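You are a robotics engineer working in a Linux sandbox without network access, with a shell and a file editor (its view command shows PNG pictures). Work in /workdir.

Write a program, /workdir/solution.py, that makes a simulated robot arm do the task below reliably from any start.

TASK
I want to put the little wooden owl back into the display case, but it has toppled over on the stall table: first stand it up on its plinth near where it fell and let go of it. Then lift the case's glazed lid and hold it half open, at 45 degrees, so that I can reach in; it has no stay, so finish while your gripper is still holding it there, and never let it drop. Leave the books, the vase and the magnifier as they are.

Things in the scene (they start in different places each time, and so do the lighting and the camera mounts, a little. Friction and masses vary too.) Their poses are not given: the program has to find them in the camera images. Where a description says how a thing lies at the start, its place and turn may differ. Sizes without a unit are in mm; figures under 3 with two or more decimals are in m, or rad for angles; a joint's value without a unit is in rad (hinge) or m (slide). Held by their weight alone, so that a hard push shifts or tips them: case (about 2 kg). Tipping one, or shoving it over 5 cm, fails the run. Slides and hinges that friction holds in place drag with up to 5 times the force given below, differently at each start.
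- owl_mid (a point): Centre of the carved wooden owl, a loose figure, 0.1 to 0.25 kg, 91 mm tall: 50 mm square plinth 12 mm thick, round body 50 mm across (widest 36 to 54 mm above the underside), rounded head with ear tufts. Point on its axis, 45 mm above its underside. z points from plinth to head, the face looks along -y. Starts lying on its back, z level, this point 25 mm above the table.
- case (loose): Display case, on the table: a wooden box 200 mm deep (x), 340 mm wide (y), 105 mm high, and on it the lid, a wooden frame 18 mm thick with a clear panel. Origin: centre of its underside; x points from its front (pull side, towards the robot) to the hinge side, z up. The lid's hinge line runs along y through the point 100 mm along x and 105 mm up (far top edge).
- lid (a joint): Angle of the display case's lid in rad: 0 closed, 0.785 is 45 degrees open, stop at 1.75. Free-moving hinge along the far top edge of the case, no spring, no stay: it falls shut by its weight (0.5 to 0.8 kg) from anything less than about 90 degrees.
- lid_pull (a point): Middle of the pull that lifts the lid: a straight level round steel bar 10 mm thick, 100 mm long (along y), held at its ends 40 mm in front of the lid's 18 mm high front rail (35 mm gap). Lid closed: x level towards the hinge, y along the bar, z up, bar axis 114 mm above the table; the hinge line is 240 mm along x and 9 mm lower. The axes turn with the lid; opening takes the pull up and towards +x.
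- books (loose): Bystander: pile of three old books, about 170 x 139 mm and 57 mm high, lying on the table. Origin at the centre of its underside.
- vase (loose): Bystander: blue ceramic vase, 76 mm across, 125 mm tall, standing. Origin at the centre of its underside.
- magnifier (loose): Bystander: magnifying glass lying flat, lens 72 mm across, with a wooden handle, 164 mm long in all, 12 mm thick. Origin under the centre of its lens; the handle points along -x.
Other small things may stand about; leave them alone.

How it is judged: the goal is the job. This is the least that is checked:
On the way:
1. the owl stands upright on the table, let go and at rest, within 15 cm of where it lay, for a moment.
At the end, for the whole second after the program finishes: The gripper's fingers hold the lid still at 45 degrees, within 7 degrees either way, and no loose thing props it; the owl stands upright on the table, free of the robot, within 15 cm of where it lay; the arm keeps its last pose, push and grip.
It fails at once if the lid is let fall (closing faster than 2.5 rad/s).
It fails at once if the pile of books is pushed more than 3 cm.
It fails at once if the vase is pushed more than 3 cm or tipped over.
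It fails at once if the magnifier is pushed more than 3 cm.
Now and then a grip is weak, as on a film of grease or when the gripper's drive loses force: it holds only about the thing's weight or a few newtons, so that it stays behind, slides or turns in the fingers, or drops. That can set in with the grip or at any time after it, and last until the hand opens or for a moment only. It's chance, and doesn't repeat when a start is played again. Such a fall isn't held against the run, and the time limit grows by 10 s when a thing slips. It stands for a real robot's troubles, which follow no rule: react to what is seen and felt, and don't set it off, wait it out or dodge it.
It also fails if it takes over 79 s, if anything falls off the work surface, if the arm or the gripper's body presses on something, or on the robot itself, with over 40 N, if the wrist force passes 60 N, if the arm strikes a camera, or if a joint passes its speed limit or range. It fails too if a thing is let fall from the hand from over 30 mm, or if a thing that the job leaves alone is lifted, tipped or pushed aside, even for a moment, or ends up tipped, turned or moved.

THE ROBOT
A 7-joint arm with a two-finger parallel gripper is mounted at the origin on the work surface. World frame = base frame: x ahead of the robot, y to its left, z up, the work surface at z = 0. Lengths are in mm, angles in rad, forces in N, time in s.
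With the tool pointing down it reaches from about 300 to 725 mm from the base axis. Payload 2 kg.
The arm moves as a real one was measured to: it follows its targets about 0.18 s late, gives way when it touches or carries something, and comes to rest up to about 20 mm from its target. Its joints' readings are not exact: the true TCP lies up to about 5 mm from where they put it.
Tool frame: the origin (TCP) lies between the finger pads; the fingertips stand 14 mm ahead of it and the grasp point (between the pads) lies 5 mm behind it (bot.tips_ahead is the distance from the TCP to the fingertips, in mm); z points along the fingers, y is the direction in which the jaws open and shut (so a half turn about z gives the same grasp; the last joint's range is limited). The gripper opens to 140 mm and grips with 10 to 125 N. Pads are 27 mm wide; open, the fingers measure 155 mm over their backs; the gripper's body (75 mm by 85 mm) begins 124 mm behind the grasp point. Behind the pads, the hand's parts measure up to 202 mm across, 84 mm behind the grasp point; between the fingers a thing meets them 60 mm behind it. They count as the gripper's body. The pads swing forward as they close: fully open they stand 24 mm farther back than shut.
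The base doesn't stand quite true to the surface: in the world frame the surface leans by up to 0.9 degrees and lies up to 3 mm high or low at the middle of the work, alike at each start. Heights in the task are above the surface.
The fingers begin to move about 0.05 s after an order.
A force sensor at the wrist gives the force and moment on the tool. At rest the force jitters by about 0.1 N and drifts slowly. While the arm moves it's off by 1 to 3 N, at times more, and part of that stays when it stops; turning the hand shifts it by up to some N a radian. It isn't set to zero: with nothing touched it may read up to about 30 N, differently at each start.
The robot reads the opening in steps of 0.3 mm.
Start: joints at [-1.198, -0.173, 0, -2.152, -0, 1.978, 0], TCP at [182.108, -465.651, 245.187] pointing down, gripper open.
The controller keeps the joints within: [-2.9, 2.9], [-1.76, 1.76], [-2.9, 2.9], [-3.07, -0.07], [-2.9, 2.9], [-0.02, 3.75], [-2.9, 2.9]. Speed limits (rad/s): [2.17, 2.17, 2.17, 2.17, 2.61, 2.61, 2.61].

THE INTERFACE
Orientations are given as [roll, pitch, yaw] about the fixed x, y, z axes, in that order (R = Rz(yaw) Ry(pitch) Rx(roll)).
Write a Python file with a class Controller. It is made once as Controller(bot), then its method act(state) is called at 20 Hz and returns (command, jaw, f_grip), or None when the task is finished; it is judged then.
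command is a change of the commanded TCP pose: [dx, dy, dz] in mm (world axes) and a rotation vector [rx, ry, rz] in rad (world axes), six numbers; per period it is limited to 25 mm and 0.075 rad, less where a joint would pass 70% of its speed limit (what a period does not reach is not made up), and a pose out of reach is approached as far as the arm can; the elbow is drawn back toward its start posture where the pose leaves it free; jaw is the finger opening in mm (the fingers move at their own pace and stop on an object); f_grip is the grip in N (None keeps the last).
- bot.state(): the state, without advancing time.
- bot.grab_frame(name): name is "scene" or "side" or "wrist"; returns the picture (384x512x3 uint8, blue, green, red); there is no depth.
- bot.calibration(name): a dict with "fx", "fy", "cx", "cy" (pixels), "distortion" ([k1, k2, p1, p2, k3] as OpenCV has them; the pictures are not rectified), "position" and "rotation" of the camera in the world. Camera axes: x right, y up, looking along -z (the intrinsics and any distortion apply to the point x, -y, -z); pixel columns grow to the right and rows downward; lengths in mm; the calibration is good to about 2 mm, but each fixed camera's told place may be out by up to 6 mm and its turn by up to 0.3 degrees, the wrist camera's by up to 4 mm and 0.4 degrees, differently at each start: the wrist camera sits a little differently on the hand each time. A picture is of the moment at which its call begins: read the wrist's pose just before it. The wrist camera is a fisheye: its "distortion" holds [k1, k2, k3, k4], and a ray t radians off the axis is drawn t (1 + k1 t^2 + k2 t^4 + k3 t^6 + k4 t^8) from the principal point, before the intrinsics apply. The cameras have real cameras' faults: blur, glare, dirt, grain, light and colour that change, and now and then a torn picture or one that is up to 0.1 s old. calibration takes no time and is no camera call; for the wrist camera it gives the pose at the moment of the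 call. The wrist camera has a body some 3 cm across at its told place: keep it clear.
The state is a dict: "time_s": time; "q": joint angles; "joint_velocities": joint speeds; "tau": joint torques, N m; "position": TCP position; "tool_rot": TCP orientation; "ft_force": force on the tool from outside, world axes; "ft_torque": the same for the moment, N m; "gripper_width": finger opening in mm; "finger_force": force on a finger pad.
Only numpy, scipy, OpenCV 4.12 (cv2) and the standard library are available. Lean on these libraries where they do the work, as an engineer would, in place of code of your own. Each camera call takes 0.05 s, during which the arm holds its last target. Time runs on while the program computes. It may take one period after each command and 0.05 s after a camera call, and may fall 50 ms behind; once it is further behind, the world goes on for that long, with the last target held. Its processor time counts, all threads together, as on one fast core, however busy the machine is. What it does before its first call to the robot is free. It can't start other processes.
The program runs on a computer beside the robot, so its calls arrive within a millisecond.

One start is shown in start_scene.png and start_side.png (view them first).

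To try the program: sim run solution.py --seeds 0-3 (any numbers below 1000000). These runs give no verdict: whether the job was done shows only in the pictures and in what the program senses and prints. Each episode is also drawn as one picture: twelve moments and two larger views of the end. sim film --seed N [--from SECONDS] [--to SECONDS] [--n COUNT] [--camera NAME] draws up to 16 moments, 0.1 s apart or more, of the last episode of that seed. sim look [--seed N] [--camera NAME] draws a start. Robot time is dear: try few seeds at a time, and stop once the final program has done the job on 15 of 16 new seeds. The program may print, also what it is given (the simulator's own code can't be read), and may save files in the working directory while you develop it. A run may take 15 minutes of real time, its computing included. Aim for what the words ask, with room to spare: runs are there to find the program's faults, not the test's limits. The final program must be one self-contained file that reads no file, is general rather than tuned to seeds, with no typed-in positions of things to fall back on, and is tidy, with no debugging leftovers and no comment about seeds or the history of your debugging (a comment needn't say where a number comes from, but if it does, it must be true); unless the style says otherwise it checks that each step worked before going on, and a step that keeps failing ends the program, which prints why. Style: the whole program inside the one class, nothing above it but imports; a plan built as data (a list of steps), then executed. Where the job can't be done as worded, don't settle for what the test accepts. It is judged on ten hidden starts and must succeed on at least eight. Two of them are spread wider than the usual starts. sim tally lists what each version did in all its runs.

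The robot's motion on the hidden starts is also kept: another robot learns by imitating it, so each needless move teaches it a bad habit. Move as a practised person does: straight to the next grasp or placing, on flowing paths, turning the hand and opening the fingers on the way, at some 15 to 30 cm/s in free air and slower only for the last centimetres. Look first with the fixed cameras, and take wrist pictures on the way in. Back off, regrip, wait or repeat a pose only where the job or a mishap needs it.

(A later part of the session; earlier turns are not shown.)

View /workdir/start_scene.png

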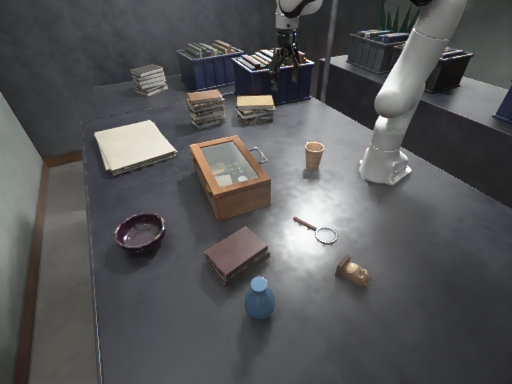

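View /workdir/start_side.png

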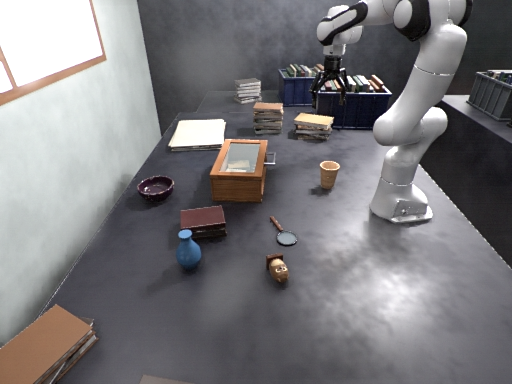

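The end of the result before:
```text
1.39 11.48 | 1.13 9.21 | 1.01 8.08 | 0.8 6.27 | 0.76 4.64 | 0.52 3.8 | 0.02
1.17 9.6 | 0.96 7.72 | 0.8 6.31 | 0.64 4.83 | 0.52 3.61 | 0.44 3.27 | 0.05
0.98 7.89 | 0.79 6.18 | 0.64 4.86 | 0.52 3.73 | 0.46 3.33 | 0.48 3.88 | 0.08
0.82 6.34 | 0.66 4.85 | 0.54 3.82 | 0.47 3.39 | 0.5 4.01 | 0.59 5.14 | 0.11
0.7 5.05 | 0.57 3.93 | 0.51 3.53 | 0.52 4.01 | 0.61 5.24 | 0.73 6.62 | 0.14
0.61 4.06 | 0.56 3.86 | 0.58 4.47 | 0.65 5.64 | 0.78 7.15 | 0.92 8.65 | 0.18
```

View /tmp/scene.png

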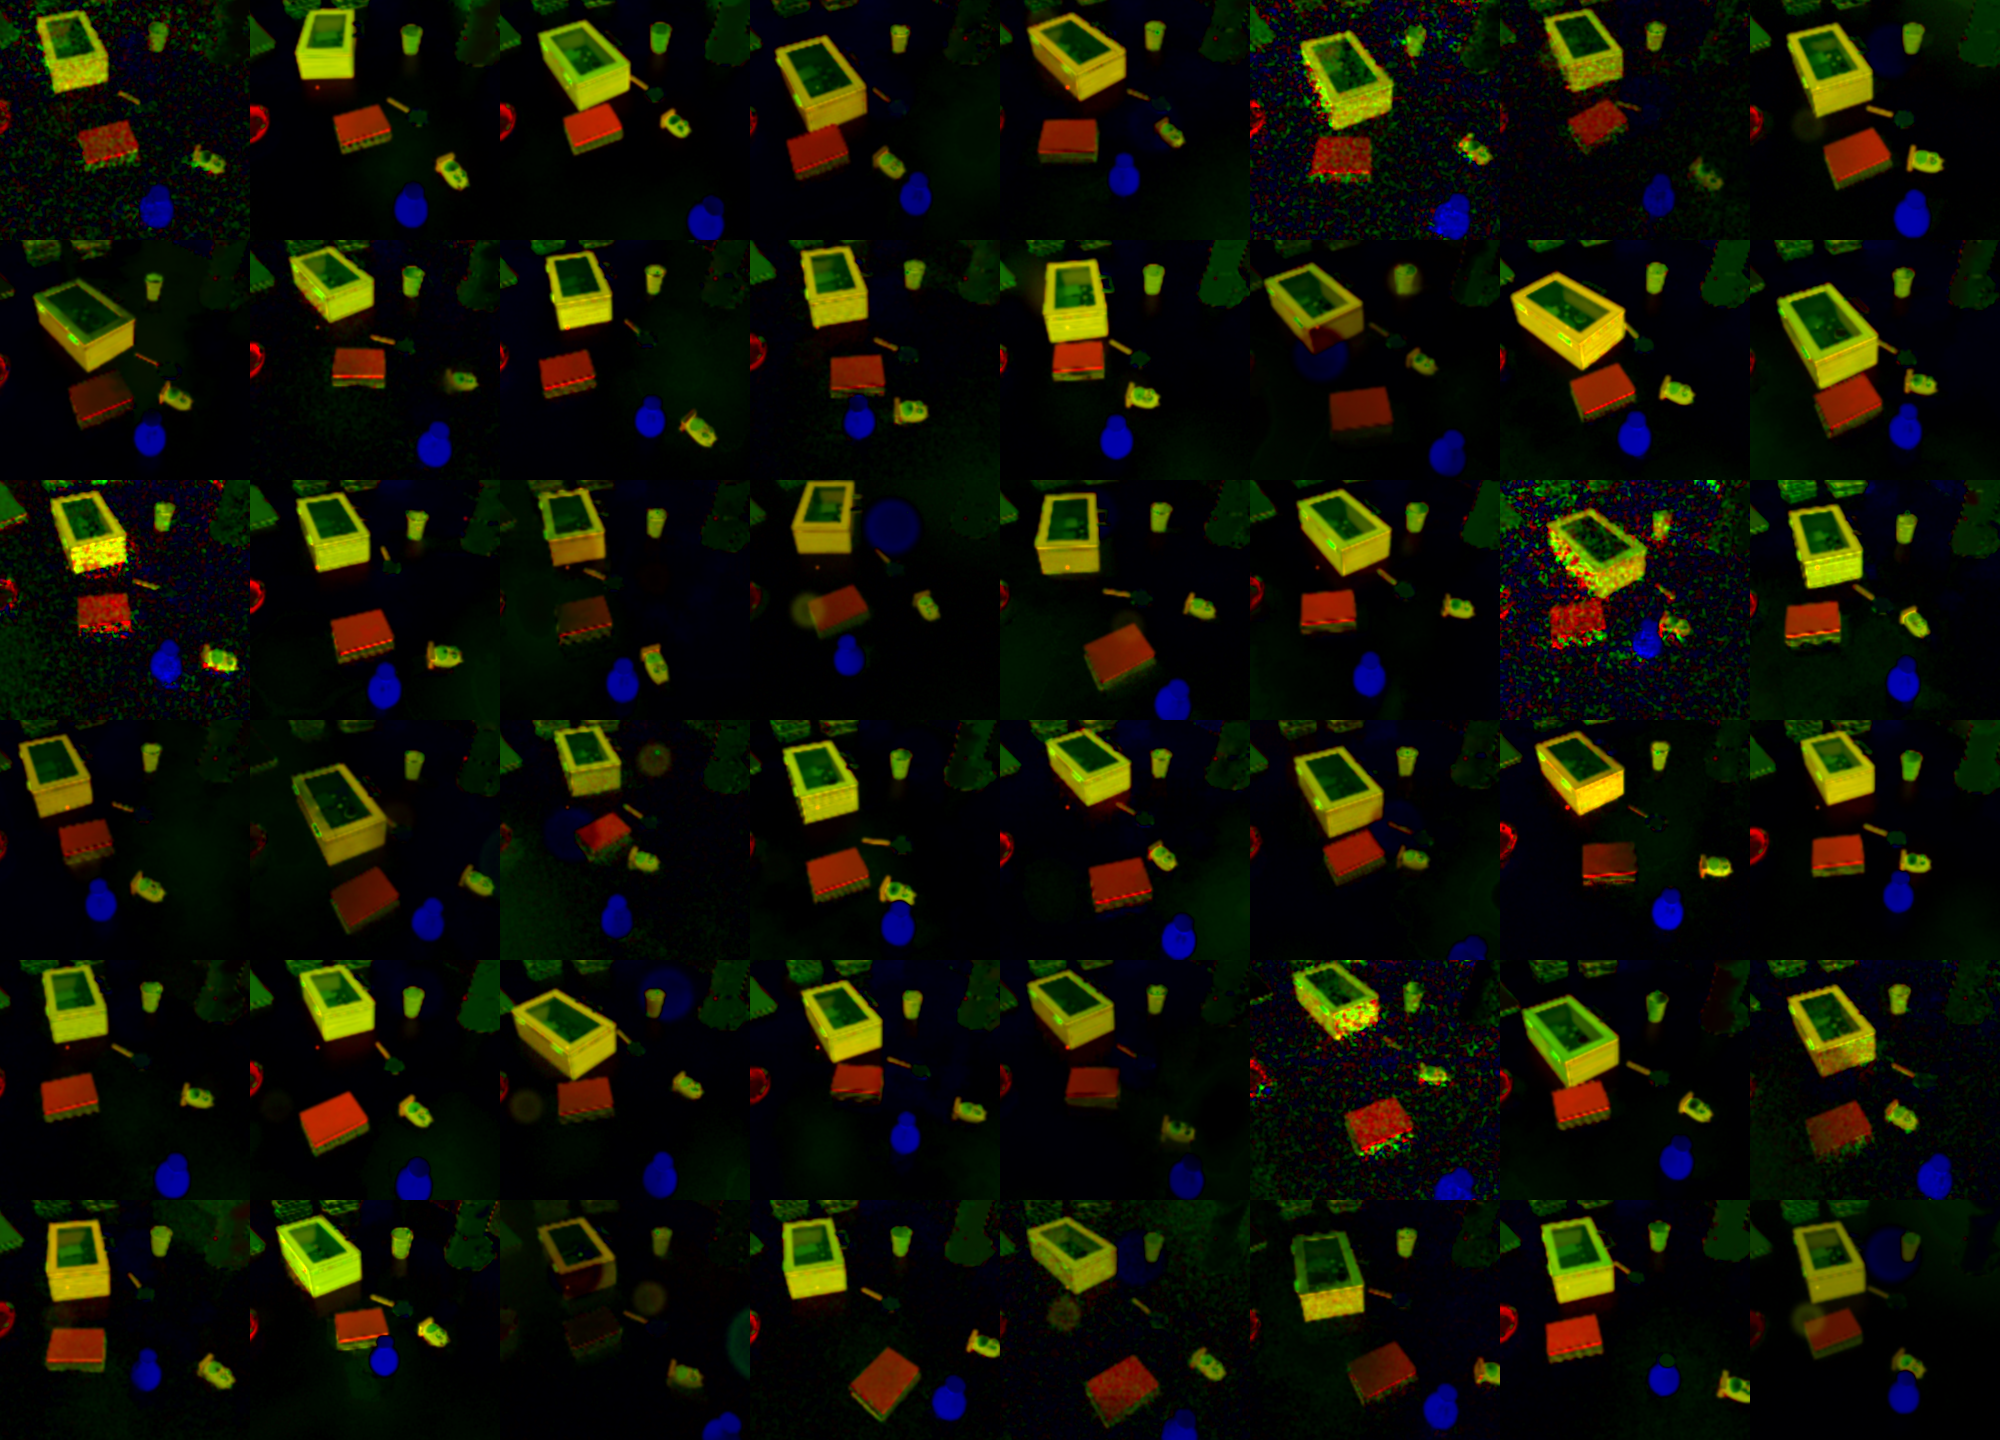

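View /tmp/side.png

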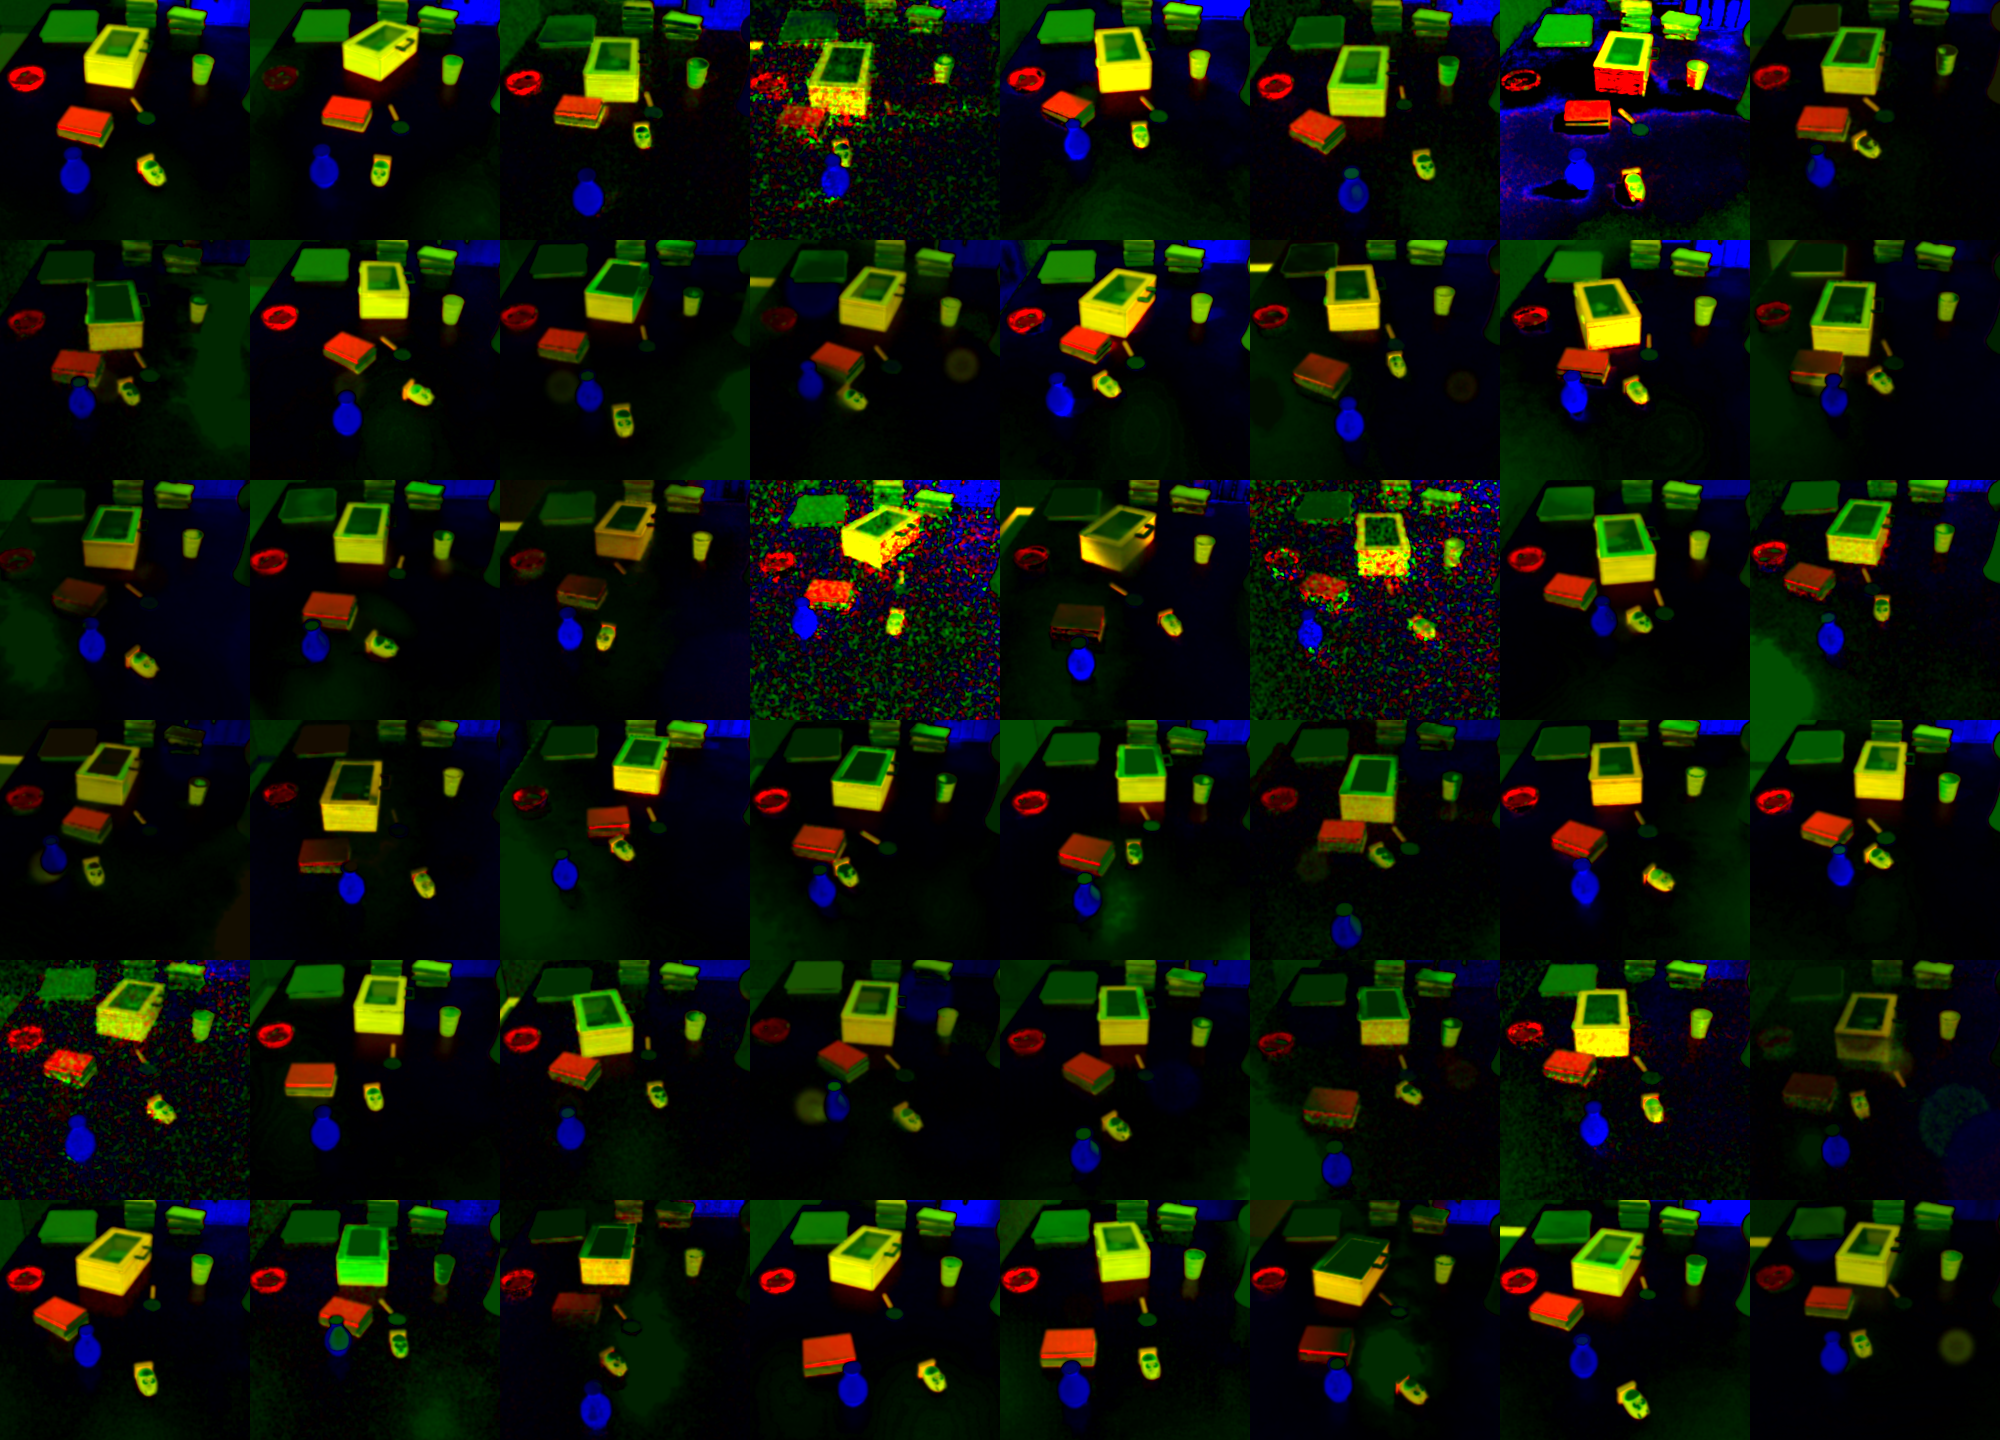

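```bash
cd /workdir; cat > solution.py <<'E'
import itertools
from types import SimpleNamespace as Record

import cv2
import numpy as np
from scipy.interpolate import BSpline
from scipy.optimize import least_squares
from scipy.spatial.transform import Rotation


class Controller:
    """Stands the owl up, then lifts the case's lid to 45 degrees and holds it there.

    Lengths are in mm, angles in rad. A hand pose is (x, y, z, yaw, roll, pitch): with no roll
    and pitch the fingers point down, and pitch turns the hand about the line the jaws move on.
    Steps are generators: they yield commands, and return None or the reason why they failed.
    """

    TRIES = 4
    SPEED, ACCEL, BRAKE = 260.0, 600.0, 380.0
    TURN_RATE, JOINT_RATE = 1.0, 1.0
    ARM_DELAY, ARM_SMOOTHING = 0.15, 0.08
    TRAVEL_HEIGHT = 225.0

    OWL_WIDTH, OWL_MID, OWL_JAW, OWL_GRIP = 50.0, 45.0, 78.0, 45.0
    BAR_WIDTH, BAR_JAW, BAR_GRIP = 10.0, 33.0, 60.0
    BAR_DEPTH = 6.0
    HINGE = np.array([100.0, 0.0, 105.0])
    HINGE_TO_BAR = np.array([-240.0, 0.0, 9.0])
    LID_TOP, LID_RAIL = 123.0, 26.0
    LID_GOAL = np.pi / 4

    # Modified Denavit-Hartenberg rows (a, d, alpha in quarter turns), and last joint to TCP.
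    LINKS = ((0, 333, 0), (0, 0, -1), (0, 316, 1), (82.5, 0, 1), (-82.5, 384, -1), (0, 0, 1), (88, 0, 1))
    TOOL_LENGTH = 336.9
    # The joint ranges, narrowed to keep off a straight elbow and a straight wrist.
    JOINT_LOW = np.array([-2.7, -1.5, -2.7, -2.85, -2.5, 0.6, -2.6])
    JOINT_HIGH = np.array([2.7, 1.5, 2.7, -1.1, 2.5, 2.85, 2.6])

    def __init__(self, bot):
        cv2.setNumThreads(1)
        self.bot = bot
        self.shapes = self.build_shapes()
        self.state = bot.state()
        self.sent_position = self.state["position"].copy()
        self.sent_turn = Rotation.from_euler("xyz", self.state["tool_rot"])
        yaw, roll, pitch = self.sent_turn.as_euler("ZXY")
        x_axis = self.sent_turn.apply([1, 0, 0])
        self.pose = np.r_[self.sent_position, np.arctan2(x_axis[1], x_axis[0]), 0.0, 0.0]
        self.history = [(self.state["time_s"], self.sent_position, self.sent_turn)]
        self.expected_position, self.expected_turn = self.sent_position.copy(), self.sent_turn
        self.sag = np.zeros(6)
        self.jaw, self.grip = self.state["gripper_width"], self.OWL_GRIP
        self.period = 0.05
        self.owl = self.case = self.vase = self.books = self.route = None
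        self.program = self.execute(self.build_plan())

    # ------------------------------------------------------------------ shapes

    @staticmethod
    def box(x, y, z):
        return np.array(list(itertools.product(x, y, z)), float)

    @staticmethod
    def lathe(profile):
        around = np.linspace(0, 2 * np.pi, 16, endpoint=False)
        return np.array([(r * np.cos(a), r * np.sin(a), z) for z, r in profile for a in around])

    def build_shapes(self):
        """Each thing as convex parts with their look: (red - green, green - blue, lightness)."""
        def marking(x, z, half_width, half_height):
            points = [(x + k * half_width * np.cos(a), z + k * half_height * np.sin(a))
                      for k in (0.0, 1.0) for a in np.linspace(0, 2 * np.pi, 12, endpoint=False)]
            return np.array([(u, -np.sqrt(24.0 ** 2 - u * u), v) for u, v in points])

        body = self.lathe([(12, 17), (22, 22), (36, 25), (54, 25), (68, 23), (79, 18), (87, 9)])
        owl = [(self.box((-25, 25), (-25, 25), (0, 12)), (90, 45, 0)), (body, (100, 85, 15)),
               (marking(0, 32, 18, 13), (35, 60, 120)),
               (marking(-10, 62, 7, 7), (40, 55, 70)), (marking(10, 62, 7, 7), (40, 55, 70))]
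        vase = [(self.lathe([(0, 24), (20, 34), (45, 38), (70, 31), (95, 15)]), (-100, -100, 0)),
                (self.lathe([(95, 14), (125, 21)]), (-60, -60, 0))]
        books = [(self.box((-85, 85), (-68, 68), (0, 57)), (25, 20, 0)),
                 (self.box((-82, 82), (-62, 62), (50, 57)), (110, 5, 0))]
        return {"owl": [(points - [0, 0, self.OWL_MID], look) for points, look in owl],
                "vase": vase, "books": books, "case": self.case_shape(0.0)}

    def case_shape(self, angle):
        wood, glass = (110, 90, 0), (10, 25, 0)
        x, y = 100 - self.LID_RAIL, 170 - self.LID_RAIL
        lid = [(self.box((-100, 100), (-170, 170), (105, self.LID_TOP)), wood),
               (self.box((-x, x), (-y, y), (self.LID_TOP,)), glass)]
        swing = Rotation.from_euler("y", angle)
        return [(self.box((-100, 100), (-170, 170), (0, 105)), wood)] + [
            (swing.apply(points - self.HINGE) + self.HINGE, look) for points, look in lid]

    # ------------------------------------------------------------------ seeing

    def view(self, name, frames=1):
        """A camera's calibration and its picture as colour ratios, balanced on the grey table."""
        view = Record(**self.bot.calibration(name), fisheye=name == "wrist")
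        view.axes = Rotation.from_euler("xyz", view.rotation).as_matrix() * [1, -1, -1]
        picture = sum(self.bot.grab_frame(name).astype(np.float32) for _ in range(frames)) / frames
        picture = cv2.GaussianBlur(picture, (0, 0), 0.7)
        table = self.sample(view, picture, self.grid(np.arange(150, 900, 25), np.arange(-500, 600, 25), 0))
        table = table[(table.min(-1) > 0) & (table.max(-1) < 245)]
        if len(table) < 20:
            table = picture[::8, ::8].reshape(-1, 3)
        tint = np.median((table + 2) / (table.mean(1, keepdims=True) + 2), axis=0)
        blue, green, red = cv2.split(picture / tint)
        total = blue + green + red + 0.6 * np.median(table) + 6
        warm = np.clip(cv2.GaussianBlur((red - blue) / total, (0, 0), 1.2) * 20, 0, 1)
        view.colours = cv2.merge([(red - green) / total, (green - blue) / total, warm * green / 255])
        return view

    @staticmethod
    def grid(xs, ys, z):
        x, y = np.meshgrid(xs, ys)
        return np.stack([x, y, np.full(x.shape, z)], -1).astype(float)

    @staticmethod
    def project(view, points):
        x, y, z = np.moveaxis((points - view.position) @ view.axes, -1, 0)
        k = view.distortion
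        if view.fisheye:
            radius = np.hypot(x, y) + 1e-9
            angle = np.arctan2(radius, z)
            scale = angle * np.polyval([k[3], k[2], k[1], k[0], 1], angle ** 2) / radius
            x, y = x * scale, y * scale
        else:
            x, y = x / np.maximum(z, 1), y / np.maximum(z, 1)
            r2 = np.minimum(x * x + y * y, 1.5)
            scale = np.polyval([k[4], k[1], k[0], 1], r2)
            x, y = (x * scale + 2 * k[2] * x * y + k[3] * (r2 + 2 * x * x),
                    y * scale + 2 * k[3] * x * y + k[2] * (r2 + 2 * y * y))
        return np.stack([view.fx * x + view.cx, view.fy * y + view.cy], -1)

    def sample(self, view, picture, points):
        return cv2.remap(picture, self.project(view, points).astype(np.float32), None, cv2.INTER_LINEAR)

    def match(self, views, shapes, turns, places, cell):
        """The best of shapes[i] turned by turns[i] at any of a grid of places: (score, i, place).

        Each is drawn as the camera would see it, on a screen through the grid's middle that
        faces the camera, and correlated with the picture resampled onto that screen.
        """
        centre = places.mean((0, 1))
        posed = [[(points @ turn.T + centre, look) for points, look in shape]
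                 for shape, turn in zip(shapes, turns.as_matrix())]
        exact = np.zeros((len(posed),) + places.shape[:2])
        lenient = exact.copy()
        for view in views:
            distance = np.linalg.norm(centre - view.position)
            ahead = (centre - view.position) / distance
            across = np.cross(view.axes[:, 1], ahead)
            across /= np.linalg.norm(across)
            screen = np.stack([across, np.cross(ahead, across)], 1)

            def on_screen(points):
                rays = points - view.position
                return rays @ screen * (distance / cell / (rays @ ahead))[..., None]

            outlines = [[(on_screen(points), look, np.linalg.norm(points.mean(0) - view.position))
                         for points, look in parts] for parts in posed]
            half = int(max(np.abs(part[0]).max() for parts in outlines for part in parts)) + 5
            offsets = on_screen(places)
            play = int(np.abs(offsets).max()) + 3
            steps = np.arange(-half - play, half + play + 1) * cell
            seen = self.sample(view, view.colours, centre + self.grid(steps, steps, 0)[..., :2] @ screen.T)
            seen_colour, seen_light = np.ascontiguousarray(seen[..., :2]), np.ascontiguousarray(seen[..., 2])
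            lookup = (offsets + play).astype(np.float32)
            for i, parts in enumerate(outlines):
                drawn = np.full((2 * half + 1, 2 * half + 1, 3), 128, np.uint8)
                for outline, look, _ in sorted(parts, key=lambda part: -part[2]):
                    hull = cv2.convexHull(np.rint((outline + half) * 16).astype(np.int32))
                    cv2.fillConvexPoly(drawn, hull, [128 + value for value in look], cv2.LINE_8, 4)
                drawn = cv2.GaussianBlur(drawn.astype(np.float32) - 128, (0, 0), 0.9)
                score = cv2.matchTemplate(seen_colour, np.ascontiguousarray(drawn[..., :2]), cv2.TM_CCOEFF_NORMED)
                if any(look[2] for _, look, _ in parts):
                    light = cv2.matchTemplate(seen_light, np.ascontiguousarray(drawn[..., 2]), cv2.TM_CCOEFF_NORMED)
                    score = 0.6 * score + 0.4 * light
                exact[i] += cv2.remap(score, lookup, None, cv2.INTER_CUBIC)
                # The cameras disagree by a few mm, which must not decide between the turns.
                lenient[i] += cv2.remap(cv2.dilate(score, None), lookup, None, cv2.INTER_LINEAR)
        best = int(lenient.max((1, 2)).argmax())
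        return lenient[best].max() / len(views), best, places.reshape(-1, 3)[exact[best].argmax()]

    def fit(self, views, name, angles, place, spread, cell):
        """The best pose of a thing among z-x-z Euler angles, level with and around a place."""
        steps = np.linspace(-spread, spread, int(4 * spread / cell) + 1)
        angles = np.array(angles, float)
        score, best, place = self.match(views, [self.shapes[name]] * len(angles), Rotation.from_euler("ZXZ", angles),
                                        place + self.grid(steps, steps, 0), cell)
        return Record(score=score, angles=angles[best], place=place)

    def refit(self, views, name, thing, swing, spread, cell):
        angles = thing.angles + np.linspace(-swing, swing, 9)[:, None] * [1, 0, 0]
        return self.fit(views, name, angles, thing.place, spread, cell)

    def blobs(self, views, colour, height, size, count, near=None):
        """The places within reach, best first, where the views show a patch of that colour and size."""
        cell = 8.0
        places = self.grid(np.arange(-100, 1000, cell), np.arange(-800, 850, cell), height)
        maps = []
        for view in views:
            plan = self.sample(view, view.colours, places)[..., :2] @ np.float32(colour)
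            plan = cv2.GaussianBlur(plan, (0, 0), size / cell / 4) - cv2.GaussianBlur(plan, (0, 0), size / cell / 1.5)
            maps.append(plan)
        strength = np.min(maps, 0) + 0.25 * np.max(maps, 0)
        radius = np.hypot(places[..., 0], places[..., 1])
        allowed = (radius > 250) & (radius < 900)
        if near is not None:
            allowed &= np.linalg.norm(places[..., :2] - near[:2], axis=-1) < 220
        if self.case is not None:
            allowed &= self.box_distance(places, self.case, (100, 170, self.LID_TOP)) > 25
        peaks = allowed & (strength == cv2.dilate(strength, np.ones((5, 5), np.uint8)))
        return places[peaks][np.argsort(-strength[peaks])[:count]] * [1, 1, 0]

    def find(self, views, name, places, angles, spread, cell):
        """The best fit of a thing near any of some places, or None if none looks like it."""
        fits = [self.fit(views, name, angles, place, spread, cell) for place in places]
        best = max(fits, key=lambda thing: thing.score, default=None)
        return best if best is not None and best.score > 0.3 else None

    @staticmethod
    def yaws(count, span=2 * np.pi, tip=0.0, spins=(0.0,), start=0.0):
        return [(start + span * i / count, tip, spin) for i in range(count) for spin in spins]

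    def find_case(self, views):
        places = self.blobs(views, (1, 1), 90, 260, 2)
        case = self.find(views, "case", places, self.yaws(12, np.pi, start=-np.pi / 2), 80, 8)
        if case is None:
            return None
        case = self.refit(views, "case", case, 0.2, 30, 4)
        # The outline alone leaves a half turn open: the pull is on the robot's side.
        outward = np.arctan2(case.place[1], case.place[0])
        case.angles[0] = outward + (case.angles[0] - outward + np.pi / 2) % np.pi - np.pi / 2
        return self.trace_case(views, case) or case

    def case_edges(self, eye):
        """Where wood ends, seen from a point in the case's frame: (from, to, a point on the wood's side)."""
        half, middle = np.array([100, 170, self.LID_TOP / 2]), np.array([0, 0, self.LID_TOP / 2])
        unit, edges = np.eye(3), []
        for a, b, c in ((0, 1, 2), (0, 2, 1), (1, 2, 0)):
            for side_a, side_b in itertools.product((-1, 1), repeat=2):
                if (side_a * (eye - middle)[a] > half[a]) != (side_b * (eye - middle)[b] > half[b]):
                    centre = middle + half * (side_a * unit[a] + side_b * unit[b])
                    edges.append((centre - half * unit[c], centre + half * unit[c], middle))
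        inner = half - self.LID_RAIL
        for a, c in ((0, 1), (1, 0)):
            for side in (-1, 1):
                if side * eye[a] > inner[a] - 30:
                    centre = side * inner * unit[a] + self.LID_TOP * unit[2]
                    edges.append((centre - inner * unit[c], centre + inner * unit[c], centre + 10 * side * unit[a]))
        return edges

    def trace_case(self, views, case):
        """The case's pose refined on the edges of its wood, or None if too few of them show."""
        def placed(pose, points):
            return points @ Rotation.from_euler("z", pose[3]).as_matrix().T + pose[:3]

        start = np.r_[case.place, case.angles[0]]
        pose = start.copy()
        for reach in (20, 7):
            found, sought = [], 0
            for view in views:
                eye = Rotation.from_euler("z", -pose[3]).apply(view.position - pose[:3])
                rows = [(a + (b - a) * u, a + (b - a) * (u + 0.01), wood) for a, b, wood in self.case_edges(eye)
                        for u in np.linspace(0.08, 0.92, int(np.linalg.norm(b - a) / 14))]
                rows = np.array(rows)
                at, along, wood = np.moveaxis(self.project(view, placed(pose, rows)), 1, 0)
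                normal = (along - at)[:, ::-1] * [1, -1]
                normal *= (np.sign(((wood - at) * normal).sum(1)) / np.linalg.norm(normal, axis=1))[:, None]
                pixels = max(3.0, reach * view.fx / np.linalg.norm(eye - [0, 0, 80]))
                steps = np.arange(-pixels - 1, pixels + 1, 0.25)
                lines = (at[:, None] + steps[:, None] * normal[:, None]).astype(np.float32)
                warmth = cv2.remap(view.colours, lines, None, cv2.INTER_LINEAR)[..., :2].sum(-1)
                rise = cv2.GaussianBlur(warmth[:, 8:] - warmth[:, :-8], (9, 1), 2)
                clear = rise.max(1) > max(0.02, 0.35 * np.percentile(rise.max(1), 80))
                if view.fisheye:
                    clear &= ~self.hidden_by_hand(view, at)
                edge = at + steps[4:-4][rise.argmax(1)][:, None] * normal
                found.append((view, rows[clear, 0], edge[clear], normal[clear]))
                sought += len(rows)

            def misfit(pose):
                gaps = [((self.project(view, placed(pose, points)) - edge) * normal).sum(1)
                        for view, points, edge, normal in found]
                return np.concatenate(gaps + [(pose - start) * [0.02, 0.02, 0.1, 1]])

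            result = least_squares(misfit, pose, loss="soft_l1" if reach > 10 else "cauchy", f_scale=0.8,
                                   x_scale=[1, 1, 1, 0.005], max_nfev=10)
            pose = result.x
        score = (np.abs(result.fun[:-4]) < 1.5).sum() / sought
        return Record(score=score, place=pose[:3], angles=np.array([pose[3], 0, 0])) if score > 0.3 else None

    def hidden_by_hand(self, view, pixels):
        balls = self.hand_balls(self.state["gripper_width"])[:-4]
        turn = Rotation.from_euler("xyz", self.state["tool_rot"])
        centres = turn.apply(balls[:, :3]) + self.state["position"]
        radii = view.fx * np.arctan(balls[:, 3] / np.linalg.norm(centres - view.position, axis=1)) + 5
        return (np.linalg.norm(pixels[:, None] - self.project(view, centres), axis=-1) < radii).any(1)

    def find_owl(self, views, near=None):
        """The owl on its back or, when it is sought near a place after a mishap, in any resting pose."""
        places = self.blobs(views, (1, 1), 25, 70, 4 if near is None else 2, near)
        spins = (0.0,) if near is None else np.arange(4) * np.pi / 2
        owl = self.find(views, "owl", places + [0, 0, 25], self.yaws(16, tip=-np.pi / 2, spins=spins), 24, 3)
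        if near is not None:
            upright = self.find(views, "owl", places + [0, 0, self.OWL_MID], self.yaws(12), 36, 3)
            if upright is not None and (owl is None or upright.score > owl.score):
                return upright
        return owl and self.refit(views, "owl", owl, 0.28, 8, 2)

    def find_bystanders(self, views):
        self.vase = self.find(views, "vase", self.blobs(views, (-1, -1), 50, 80, 2), self.yaws(1), 30, 3)
        books = self.find(views, "books", self.blobs(views, (1, -1), 55, 150, 3), self.yaws(10, np.pi), 40, 6)
        self.books = books and self.refit(views, "books", books, 0.2, 12, 4)

    # ------------------------------------------------------------------ geometry

    @staticmethod
    def hand_balls(jaw):
        """The hand as balls (x, y, z, radius) in the tool frame; the last four are camera and wrist."""
        half = jaw / 2
        finger = [(x, half + 3, z, 7) for x in (-7, 7) for z in (4, -12, -28)]
        finger += [(0, half + 8, -48, 14), (0, half + 18, -72, 16), (0, half / 2 + 32, -100, 17),
                   (0, half / 2 + 3, -100, 17), (0, 52, -128, 18), (0, 50, -152, 20)]
        balls = [(x, side * y, z, r) for x, y, z, r in finger for side in (-1, 1)]
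        return np.array(balls + [(0, 0, -160, 45), (-67, 8, -210, 24), (0, 0, -205, 46), (0, 0, -260, 52),
                                 (0, 0, -325, 60)], float)

    @staticmethod
    def box_distance(points, thing, size):
        local = (points - thing.place) @ Rotation.from_euler("z", thing.angles[0]).as_matrix()
        gaps = np.abs(local) - size
        return np.linalg.norm(np.maximum(gaps, 0), axis=-1) + np.minimum(gaps.max(-1), 0)

    # STEPS
    def build_plan(self): return []
    def execute(self, p): yield
E
cat > off.py <<'E'
from util import *
import sys,time,importlib
from solution import Controller
class Bot:
    tips_ahead=14
    def __init__(s,d): s.d=d
    def state(s): return s.d['state']
    def calibration(s,n): return s.d[n][0]
    def grab_frame(s,n): return s.d[n][1]
def draw(im,cal,C,name,t,col=(0,255,0),S=4):
    R=Ro.from_euler('ZXZ',t.angles)
    for pts,_ in C.shapes[name]:
        u=(proj(cal,R.apply(pts)+t.place)+.5)*S
        cv2.polylines(im,[cv2.convexHull(u.astype(np.int32))],True,col,1)
def crop(cal,im,C,name,t,r,size=160):
    big=cv2.resize(im,None,fx=4,fy=4,interpolation=cv2.INTER_CUBIC);big=(255*(big/255.)**.7).astype(np.uint8);draw(big,cal,C,name,t)
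    return cv2.resize(cv2.getRectSubPix(big,(r*8,r*8),tuple(map(float,proj(cal,t.place)*4))),(size,size),interpolation=cv2.INTER_AREA)
if __name__=='__main__':
    ims=[];res=[]
    for k in range(48):
        d=load(k);C=Controller(Bot(d));t0=time.process_time()
        v=[C.view(n) for n in('scene','side','wrist')]
        C.case=C.find_case(v[:2]);t1=time.process_time();w=C.trace_case(v[2:],C.case);t2=time.process_time();C.owl=C.find_owl(v[:2]);t3=time.process_time();C.find_bystanders(v[:2]);t4=time.process_time()
        f=lambda t:'None' if t is None else f'{t.score:.2f} {t.place.round()} {np.degrees(t.angles[0]):.0f}'
        print(k,'case',f(C.case),'w',w and (round(w.score,2),(w.place-C.case.place).round(),round(np.degrees(w.angles[0]-C.case.angles[0]),1)),'owl',f(C.owl),'vase',f(C.vase),'books',f(C.books),round(np.linalg.norm((C.vase.place-C.owl.place)[:2])),np.diff([t0,t1,t2,t3,t4]))
        res.append((C.case,C.owl,C.vase,C.books))
        ims.append(np.hstack([crop(*d[n],C,'owl',C.owl,28) for n in('scene','side')]))
    pickle.dump(res,open('logs/things.pkl','wb'))
    cv2.imwrite('/tmp/a.png',np.vstack([np.hstack(ims[i*6:i*6+6]) for i in range(8)]))
E
python3 off.py | sed 's/np.float64//g'
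```

View /tmp/a.png

```text
0 case 0.86 [ 558. -261.    8.] -11 w ((0.52), array([ -5., -25.,  -3.]), (1.4)) owl 0.82 [426. 380.  25.] 31 vase 0.87 [634. 416.   0.] 0 books 0.80 [645. 199.   0.] 168 212 [0.12 0.01 0.18 0.08]
1 case 0.94 [ 518. -319.    8.] -30 w ((0.56), array([ -5., -38.,  -8.]), (-0.1)) owl 0.89 [498. 394.  25.] -4 vase 0.91 [655. 410.   0.] 0 books 0.86 [625. 137.   0.] -9 158 [0.11 0.01 0.17 0.08]
2 case 0.49 [ 564. -153.    7.] 1 w ((0.39), array([-10.,   5.,  -5.]), (-0.5)) owl 0.82 [440. 220.  25.] 8 vase 0.95 [580. 480.   0.] 0 books 0.64 [669. 103.   0.] 0 295 [0.1  0.01 0.18 0.08]
3 case 0.47 [694.   6.   0.] -69 w None owl 0.70 [593. 298.  25.] 14 vase 0.80 [607. 411.   0.] 0 books None 113 [0.11 0.01 0.18 0.06]
4 case 0.48 [ 539. -196.   -1.] 8 w ((0.92), array([ -5., -39.,   2.]), (0.0)) owl 0.88 [466. 251.  25.] 4 vase 0.88 [662. 306.   0.] 0 books 0.70 [736. 121.   0.] 150 203 [0.11 0.01 0.18 0.08]
5 case 0.81 [571. -92.   5.] -3 w ((0.85), array([ -5., -15.,  -9.]), (0.7)) owl 0.80 [360. 346.  25.] 10 vase 0.80 [560. 461.   0.] 0 books 0.62 [714. 206.   0.] 150 230 [0.11 0.01 0.18 0.08]
6 case 0.38 [564. -34.   0.] -18 w None owl 0.79 [466. 408.  25.] 14 vase 0.80 [618. 389.   0.] 0 books None 154 [0.11 0.01 0.17 0.06]
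7 case 0.40 [624.  68.   0.] -12 w None owl 0.86 [519. 304.  25.] 45 vase 0.86 [646. 406.   0.] 0 books None 162 [0.11 0.01 0.18 0.06]
8 case 0.32 [629. -64. -11.] -84 w ((0.35), array([-4., -1., 15.]), (0.6)) owl 0.80 [502. 298.  25.] 27 vase 0.84 [644. 353.   0.] 0 books 0.51 [696. 197.   0.] 3 152 [0.11 0.01 0.17 0.08]
9 case 0.77 [ 514. -286.   16.] 4 w ((0.51), array([-11.,  14., -14.]), (0.6)) owl 0.87 [380. 318.  25.] 59 vase 0.97 [586. 434.   0.] 0 books 0.82 [619. 136.   0.] 144 236 [0.1  0.01 0.17 0.07]
10 case 0.39 [ 472. -174.   16.] -103 w None owl 0.86 [500. 430.  25.] 12 vase 0.83 [601. 349.   0.] 0 books 0.80 [722. 102.   0.] 171 129 [0.1  0.01 0.17 0.07]
11 case 0.85 [ 535. -258.    5.] -16 w ((0.72), array([ -7., -24.,  -5.]), (1.8)) owl 0.86 [576. 338.  25.] 59 vase 0.79 [716. 302.   0.] 0 books 0.63 [654. 168.   0.] 150 144 [0.1  0.01 0.16 0.07]
12 case 0.72 [ 544. -218.   -4.] -22 w ((0.75), array([ 2., -8.,  6.]), (0.3)) owl 0.87 [564. 278.  25.] 45 vase 0.88 [698. 349.   0.] 0 books 0.56 [652.  43.   0.] 66 151 [0.11 0.01 0.17 0.08]
13 case 0.79 [ 597. -207.    7.] 6 w ((0.9), array([  2., -12.,  -5.]), (-0.4)) owl 0.86 [422. 206.  25.] 14 vase 0.95 [566. 449.   0.] 0 books 0.73 [672. 252.   0.] 153 282 [0.11 0.01 0.17 0.08]
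14 case 0.56 [ 618. -102.    8.] 18 w ((0.92), array([  4., -23., -10.]), (1.1)) owl 0.92 [472. 298.  25.] 33 vase 0.88 [654. 352.   0.] 0 books 0.41 [659. 204.   0.] 0 189 [0.11 0.01 0.18 0.08]
15 case 0.47 [618.  58.   2.] -0 w ((0.32), array([  0.,  -7., -12.]), (1.9)) owl 0.89 [467. 278.  25.] 41 vase 0.81 [599. 375.   0.] 0 books None 164 [0.12 0.01 0.18 0.06]
16 case 0.35 [ 473. -175.   -5.] -94 w None owl 0.87 [448. 429.  25.] 45 vase 0.86 [590. 374.   0.] 0 books 0.60 [655. 156.   0.] 151 152 [0.11 0.01 0.18 0.08]
17 case 0.40 [ 484. -195.    9.] -96 w None owl 0.83 [482. 363.  25.] 59 vase 0.85 [674. 373.   0.] 0 books 0.73 [658. 215.   0.] 171 192 [0.11 0.01 0.17 0.08]
18 case 0.43 [ 545. -239.   14.] -14 w ((0.41), array([ -8.,  -8., -12.]), (0.9)) owl 0.85 [586. 340.  25.] -12 vase 0.81 [687. 340.   0.] 0 books 0.51 [685. 117.   0.] 165 102 [0.11 0.01 0.17 0.08]
19 case 0.83 [ 491. -336.   -4.] -33 w ((0.6), array([5., 4., 4.]), (0.5)) owl 0.86 [444. 250.  25.] -12 vase 0.79 [729. 270.   0.] 0 books 0.66 [676. 116.   0.] -9 286 [0.11 0.01 0.17 0.08]
20 case 0.79 [ 566. -255.   -3.] -24 w ((0.84), array([ -2., -11.,   5.]), (-0.3)) owl 0.91 [368. 265.  25.] 31 vase 0.92 [624. 443.   0.] 0 books 0.55 [661. 286.   0.] 0 312 [0.1  0.01 0.16 0.08]
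21 case 0.43 [ 446. -163.    5.] -83 w None owl 0.82 [358. 262.  25.] 45 vase 0.84 [705. 330.   0.] 0 books 0.69 [715. 104.   0.] 159 354 [0.1  0.01 0.17 0.08]
22 case 0.44 [596. -48.   0.] -75 w ((0.37), array([-18., -49.,  18.]), (-7.2)) owl 0.75 [466. 266.  25.] 37 vase 0.65 [582. 280.   0.] 0 books 0.62 [724. 129.   0.] 171 117 [0.1  0.01 0.17 0.08]
23 case 0.61 [ 560. -193.   16.] -10 w None owl 0.87 [468. 242.  25.] 0 vase 0.93 [614. 376.   0.] 0 books 0.69 [734. 105.   0.] 159 199 [0.11 0.01 0.17 0.07]
24 case 0.95 [ 589. -305.    2.] -11 w ((0.83), array([ 4., -0., -0.]), (0.1)) owl 0.88 [584. 300.  25.] 22 vase 0.79 [717. 268.   0.] 0 books 0.62 [654.  82.   0.] 75 137 [0.1  0.01 0.17 0.08]
25 case 0.40 [690.  10.   5.] -92 w ((0.34), array([-15., -24.,  -5.]), (1.5)) owl 0.90 [373. 378.  25.] 18 vase 0.89 [578. 408.   0.] 0 books 0.49 [696. 296.   0.] 43 208 [0.11 0.01 0.17 0.08]
26 case 0.36 [ 401. -272.    6.] -98 w None owl 0.85 [528. 214.  25.] 41 vase 0.92 [697. 337.   0.] 0 books 0.64 [590.  74.   0.] 6 209 [0.11 0.01 0.17 0.08]
27 case 0.53 [ 486. -182.    0.] -96 w None owl 0.70 [578. 311.  25.] 37 vase 0.79 [644. 392.   0.] 0 books 0.73 [693. 175.   0.] -9 104 [0.11 0.01 0.18 0.08]
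28 case 0.36 [ 405. -241.    6.] -86 w None owl 0.81 [492. 220.  25.] 4 vase 0.86 [618. 426.   0.] 0 books 0.71 [663. 232.   0.] 162 242 [0.11 0.01 0.18 0.08]
29 case 0.66 [ 548. -131.    3.] -4 w ((0.54), array([-3., -2., -2.]), (0.8)) owl 0.78 [492. 248.  25.] 41 vase 0.86 [580. 525.   0.] 0 books 0.58 [648. 157.   0.] 11 291 [0.11 0.01 0.18 0.08]
30 case 0.41 [ 474. -184.   10.] -86 w None owl 0.89 [399. 344.  25.] 53 vase 0.94 [612. 382.   0.] 0 books 0.75 [668. 178.   0.] 153 216 [0.11 0.01 0.18 0.08]
31 case 0.98 [ 485. -316.   13.] -6 w ((0.41), array([  3.,  12., -13.]), (1.0)) owl 0.83 [490. 242.  25.] 49 vase 0.78 [607. 317.   0.] 0 books 0.81 [682. 105.   0.] 159 139 [0.11 0.01 0.17 0.08]
32 case 0.62 [ 504. -300.    5.] -19 w ((0.61), array([-15., -27.,   3.]), (1.1)) owl 0.86 [403. 304.  25.] 37 vase 0.92 [626. 440.   0.] 0 books 0.81 [718. 102.   0.] 168 262 [0.1  0.01 0.17 0.08]
33 case 0.92 [ 495. -312.   15.] -6 w ((0.35), array([-19., -36.,  -6.]), (0.7)) owl 0.90 [518. 275.  25.] 14 vase 0.95 [648. 429.   0.] 0 books 0.85 [729. 196.   0.] 6 202 [0.1  0.01 0.17 0.08]
34 case 0.70 [ 605. -196.   -4.] 14 w ((0.91), array([-1., -9.,  9.]), (-0.0)) owl 0.84 [386. 238.  25.] 14 vase 0.92 [642. 408.   0.] 0 books 0.57 [688. 139.   0.] 72 308 [0.11 0.01 0.16 0.07]
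35 case 0.79 [ 517. -216.    7.] -5 w ((0.78), array([ -4., -28.,  -4.]), (0.7)) owl 0.88 [386. 350.  25.] 41 vase 0.83 [599. 322.   0.] 0 books 0.53 [621.  99.   0.] 141 215 [0.1  0.01 0.17 0.07]
36 case 0.77 [ 542. -297.    4.] 5 w ((0.77), array([ -5., -22.,  -2.]), (1.1)) owl 0.78 [528. 350.  25.] 45 vase 0.82 [606. 456.   0.] 0 books 0.81 [651. 108.   0.] 141 132 [0.1  0.01 0.16 0.08]
37 case 0.33 [ 424. -253.   -2.] -84 w None owl 0.78 [397. 198.  25.] 49 vase 0.81 [596. 498.   0.] 0 books 0.74 [644. 277.   0.] -6 360 [0.1  0.01 0.17 0.08]
38 case 0.43 [ 613. -129.   -1.] 6 w ((0.34), array([ 29.,  65., -36.]), (-3.6)) owl 0.84 [415. 314.  25.] 14 vase 0.94 [577. 407.   0.] 0 books 0.55 [696. 107.   0.] 72 187 [0.11 0.01 0.18 0.07]
39 case 0.86 [ 548. -154.    7.] -7 w ((0.89), array([-10., -17.,  -5.]), (0.3)) owl 0.90 [556. 282.  25.] 18 vase 0.91 [608. 458.   0.] 0 books 0.73 [728. 219.   0.] 171 183 [0.1  0.01 0.17 0.08]
40 case 0.90 [ 567. -221.    4.] -21 w ((0.89), array([-11., -22.,  -6.]), (0.5)) owl 0.89 [447. 408.  25.] 14 vase 0.88 [617. 320.   0.] 0 books 0.79 [740. 161.   0.] 153 191 [0.11 0.01 0.17 0.08]
41 case 0.36 [568. -14.   0.] -6 w None owl 0.82 [416. 271.  25.] 8 vase 0.55 [606. 275.   0.] 0 books None 191 [0.11 0.01 0.18 0.06]
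42 case 0.43 [ 559. -262.   -5.] -7 w ((0.82), array([ -3., -23.,  11.]), (0.9)) owl 0.81 [539. 356.  25.] 41 vase 0.89 [584. 514.   0.] 0 books None 165 [0.11 0.01 0.17 0.06]
43 case 0.93 [ 566. -268.    9.] -20 w ((0.79), array([ -0., -21.,  -4.]), (0.3)) owl 0.87 [332. 384.  25.] 31 vase 0.81 [552. 450.   0.] 0 books 0.81 [649. 319.   0.] 18 230 [0.11 0.01 0.17 0.07]
44 case 0.81 [ 526. -315.   -4.] 10 w ((0.83), array([-4., -4.,  9.]), (-0.3)) owl 0.87 [427. 372.  25.] 8 vase 0.85 [627. 475.   0.] 0 books 0.79 [671. 309.   0.] 0 225 [0.1  0.01 0.16 0.07]
45 case 0.55 [554. -78.   0.] -94 w None owl 0.83 [384. 440.  25.] 45 vase 0.86 [585. 444.   0.] 0 books 0.61 [646. 286.   0.] 0 201 [0.1  0.01 0.16 0.07]
46 case 0.44 [672. -26.   0.] -39 w None owl 0.84 [463. 472.  25.] 33 vase 0.83 [608. 350.   0.] 0 books None 190 [0.1  0.01 0.16 0.06]
47 case 0.89 [ 545. -274.   -6.] -12 w ((0.58), array([7., 1., 4.]), (0.7)) owl 0.74 [548. 286.  25.] 22 vase 0.83 [631. 349.   0.] 0 books 0.65 [693.  80.   0.] -9 104 [0.1  0.01 0.16 0.07]
```

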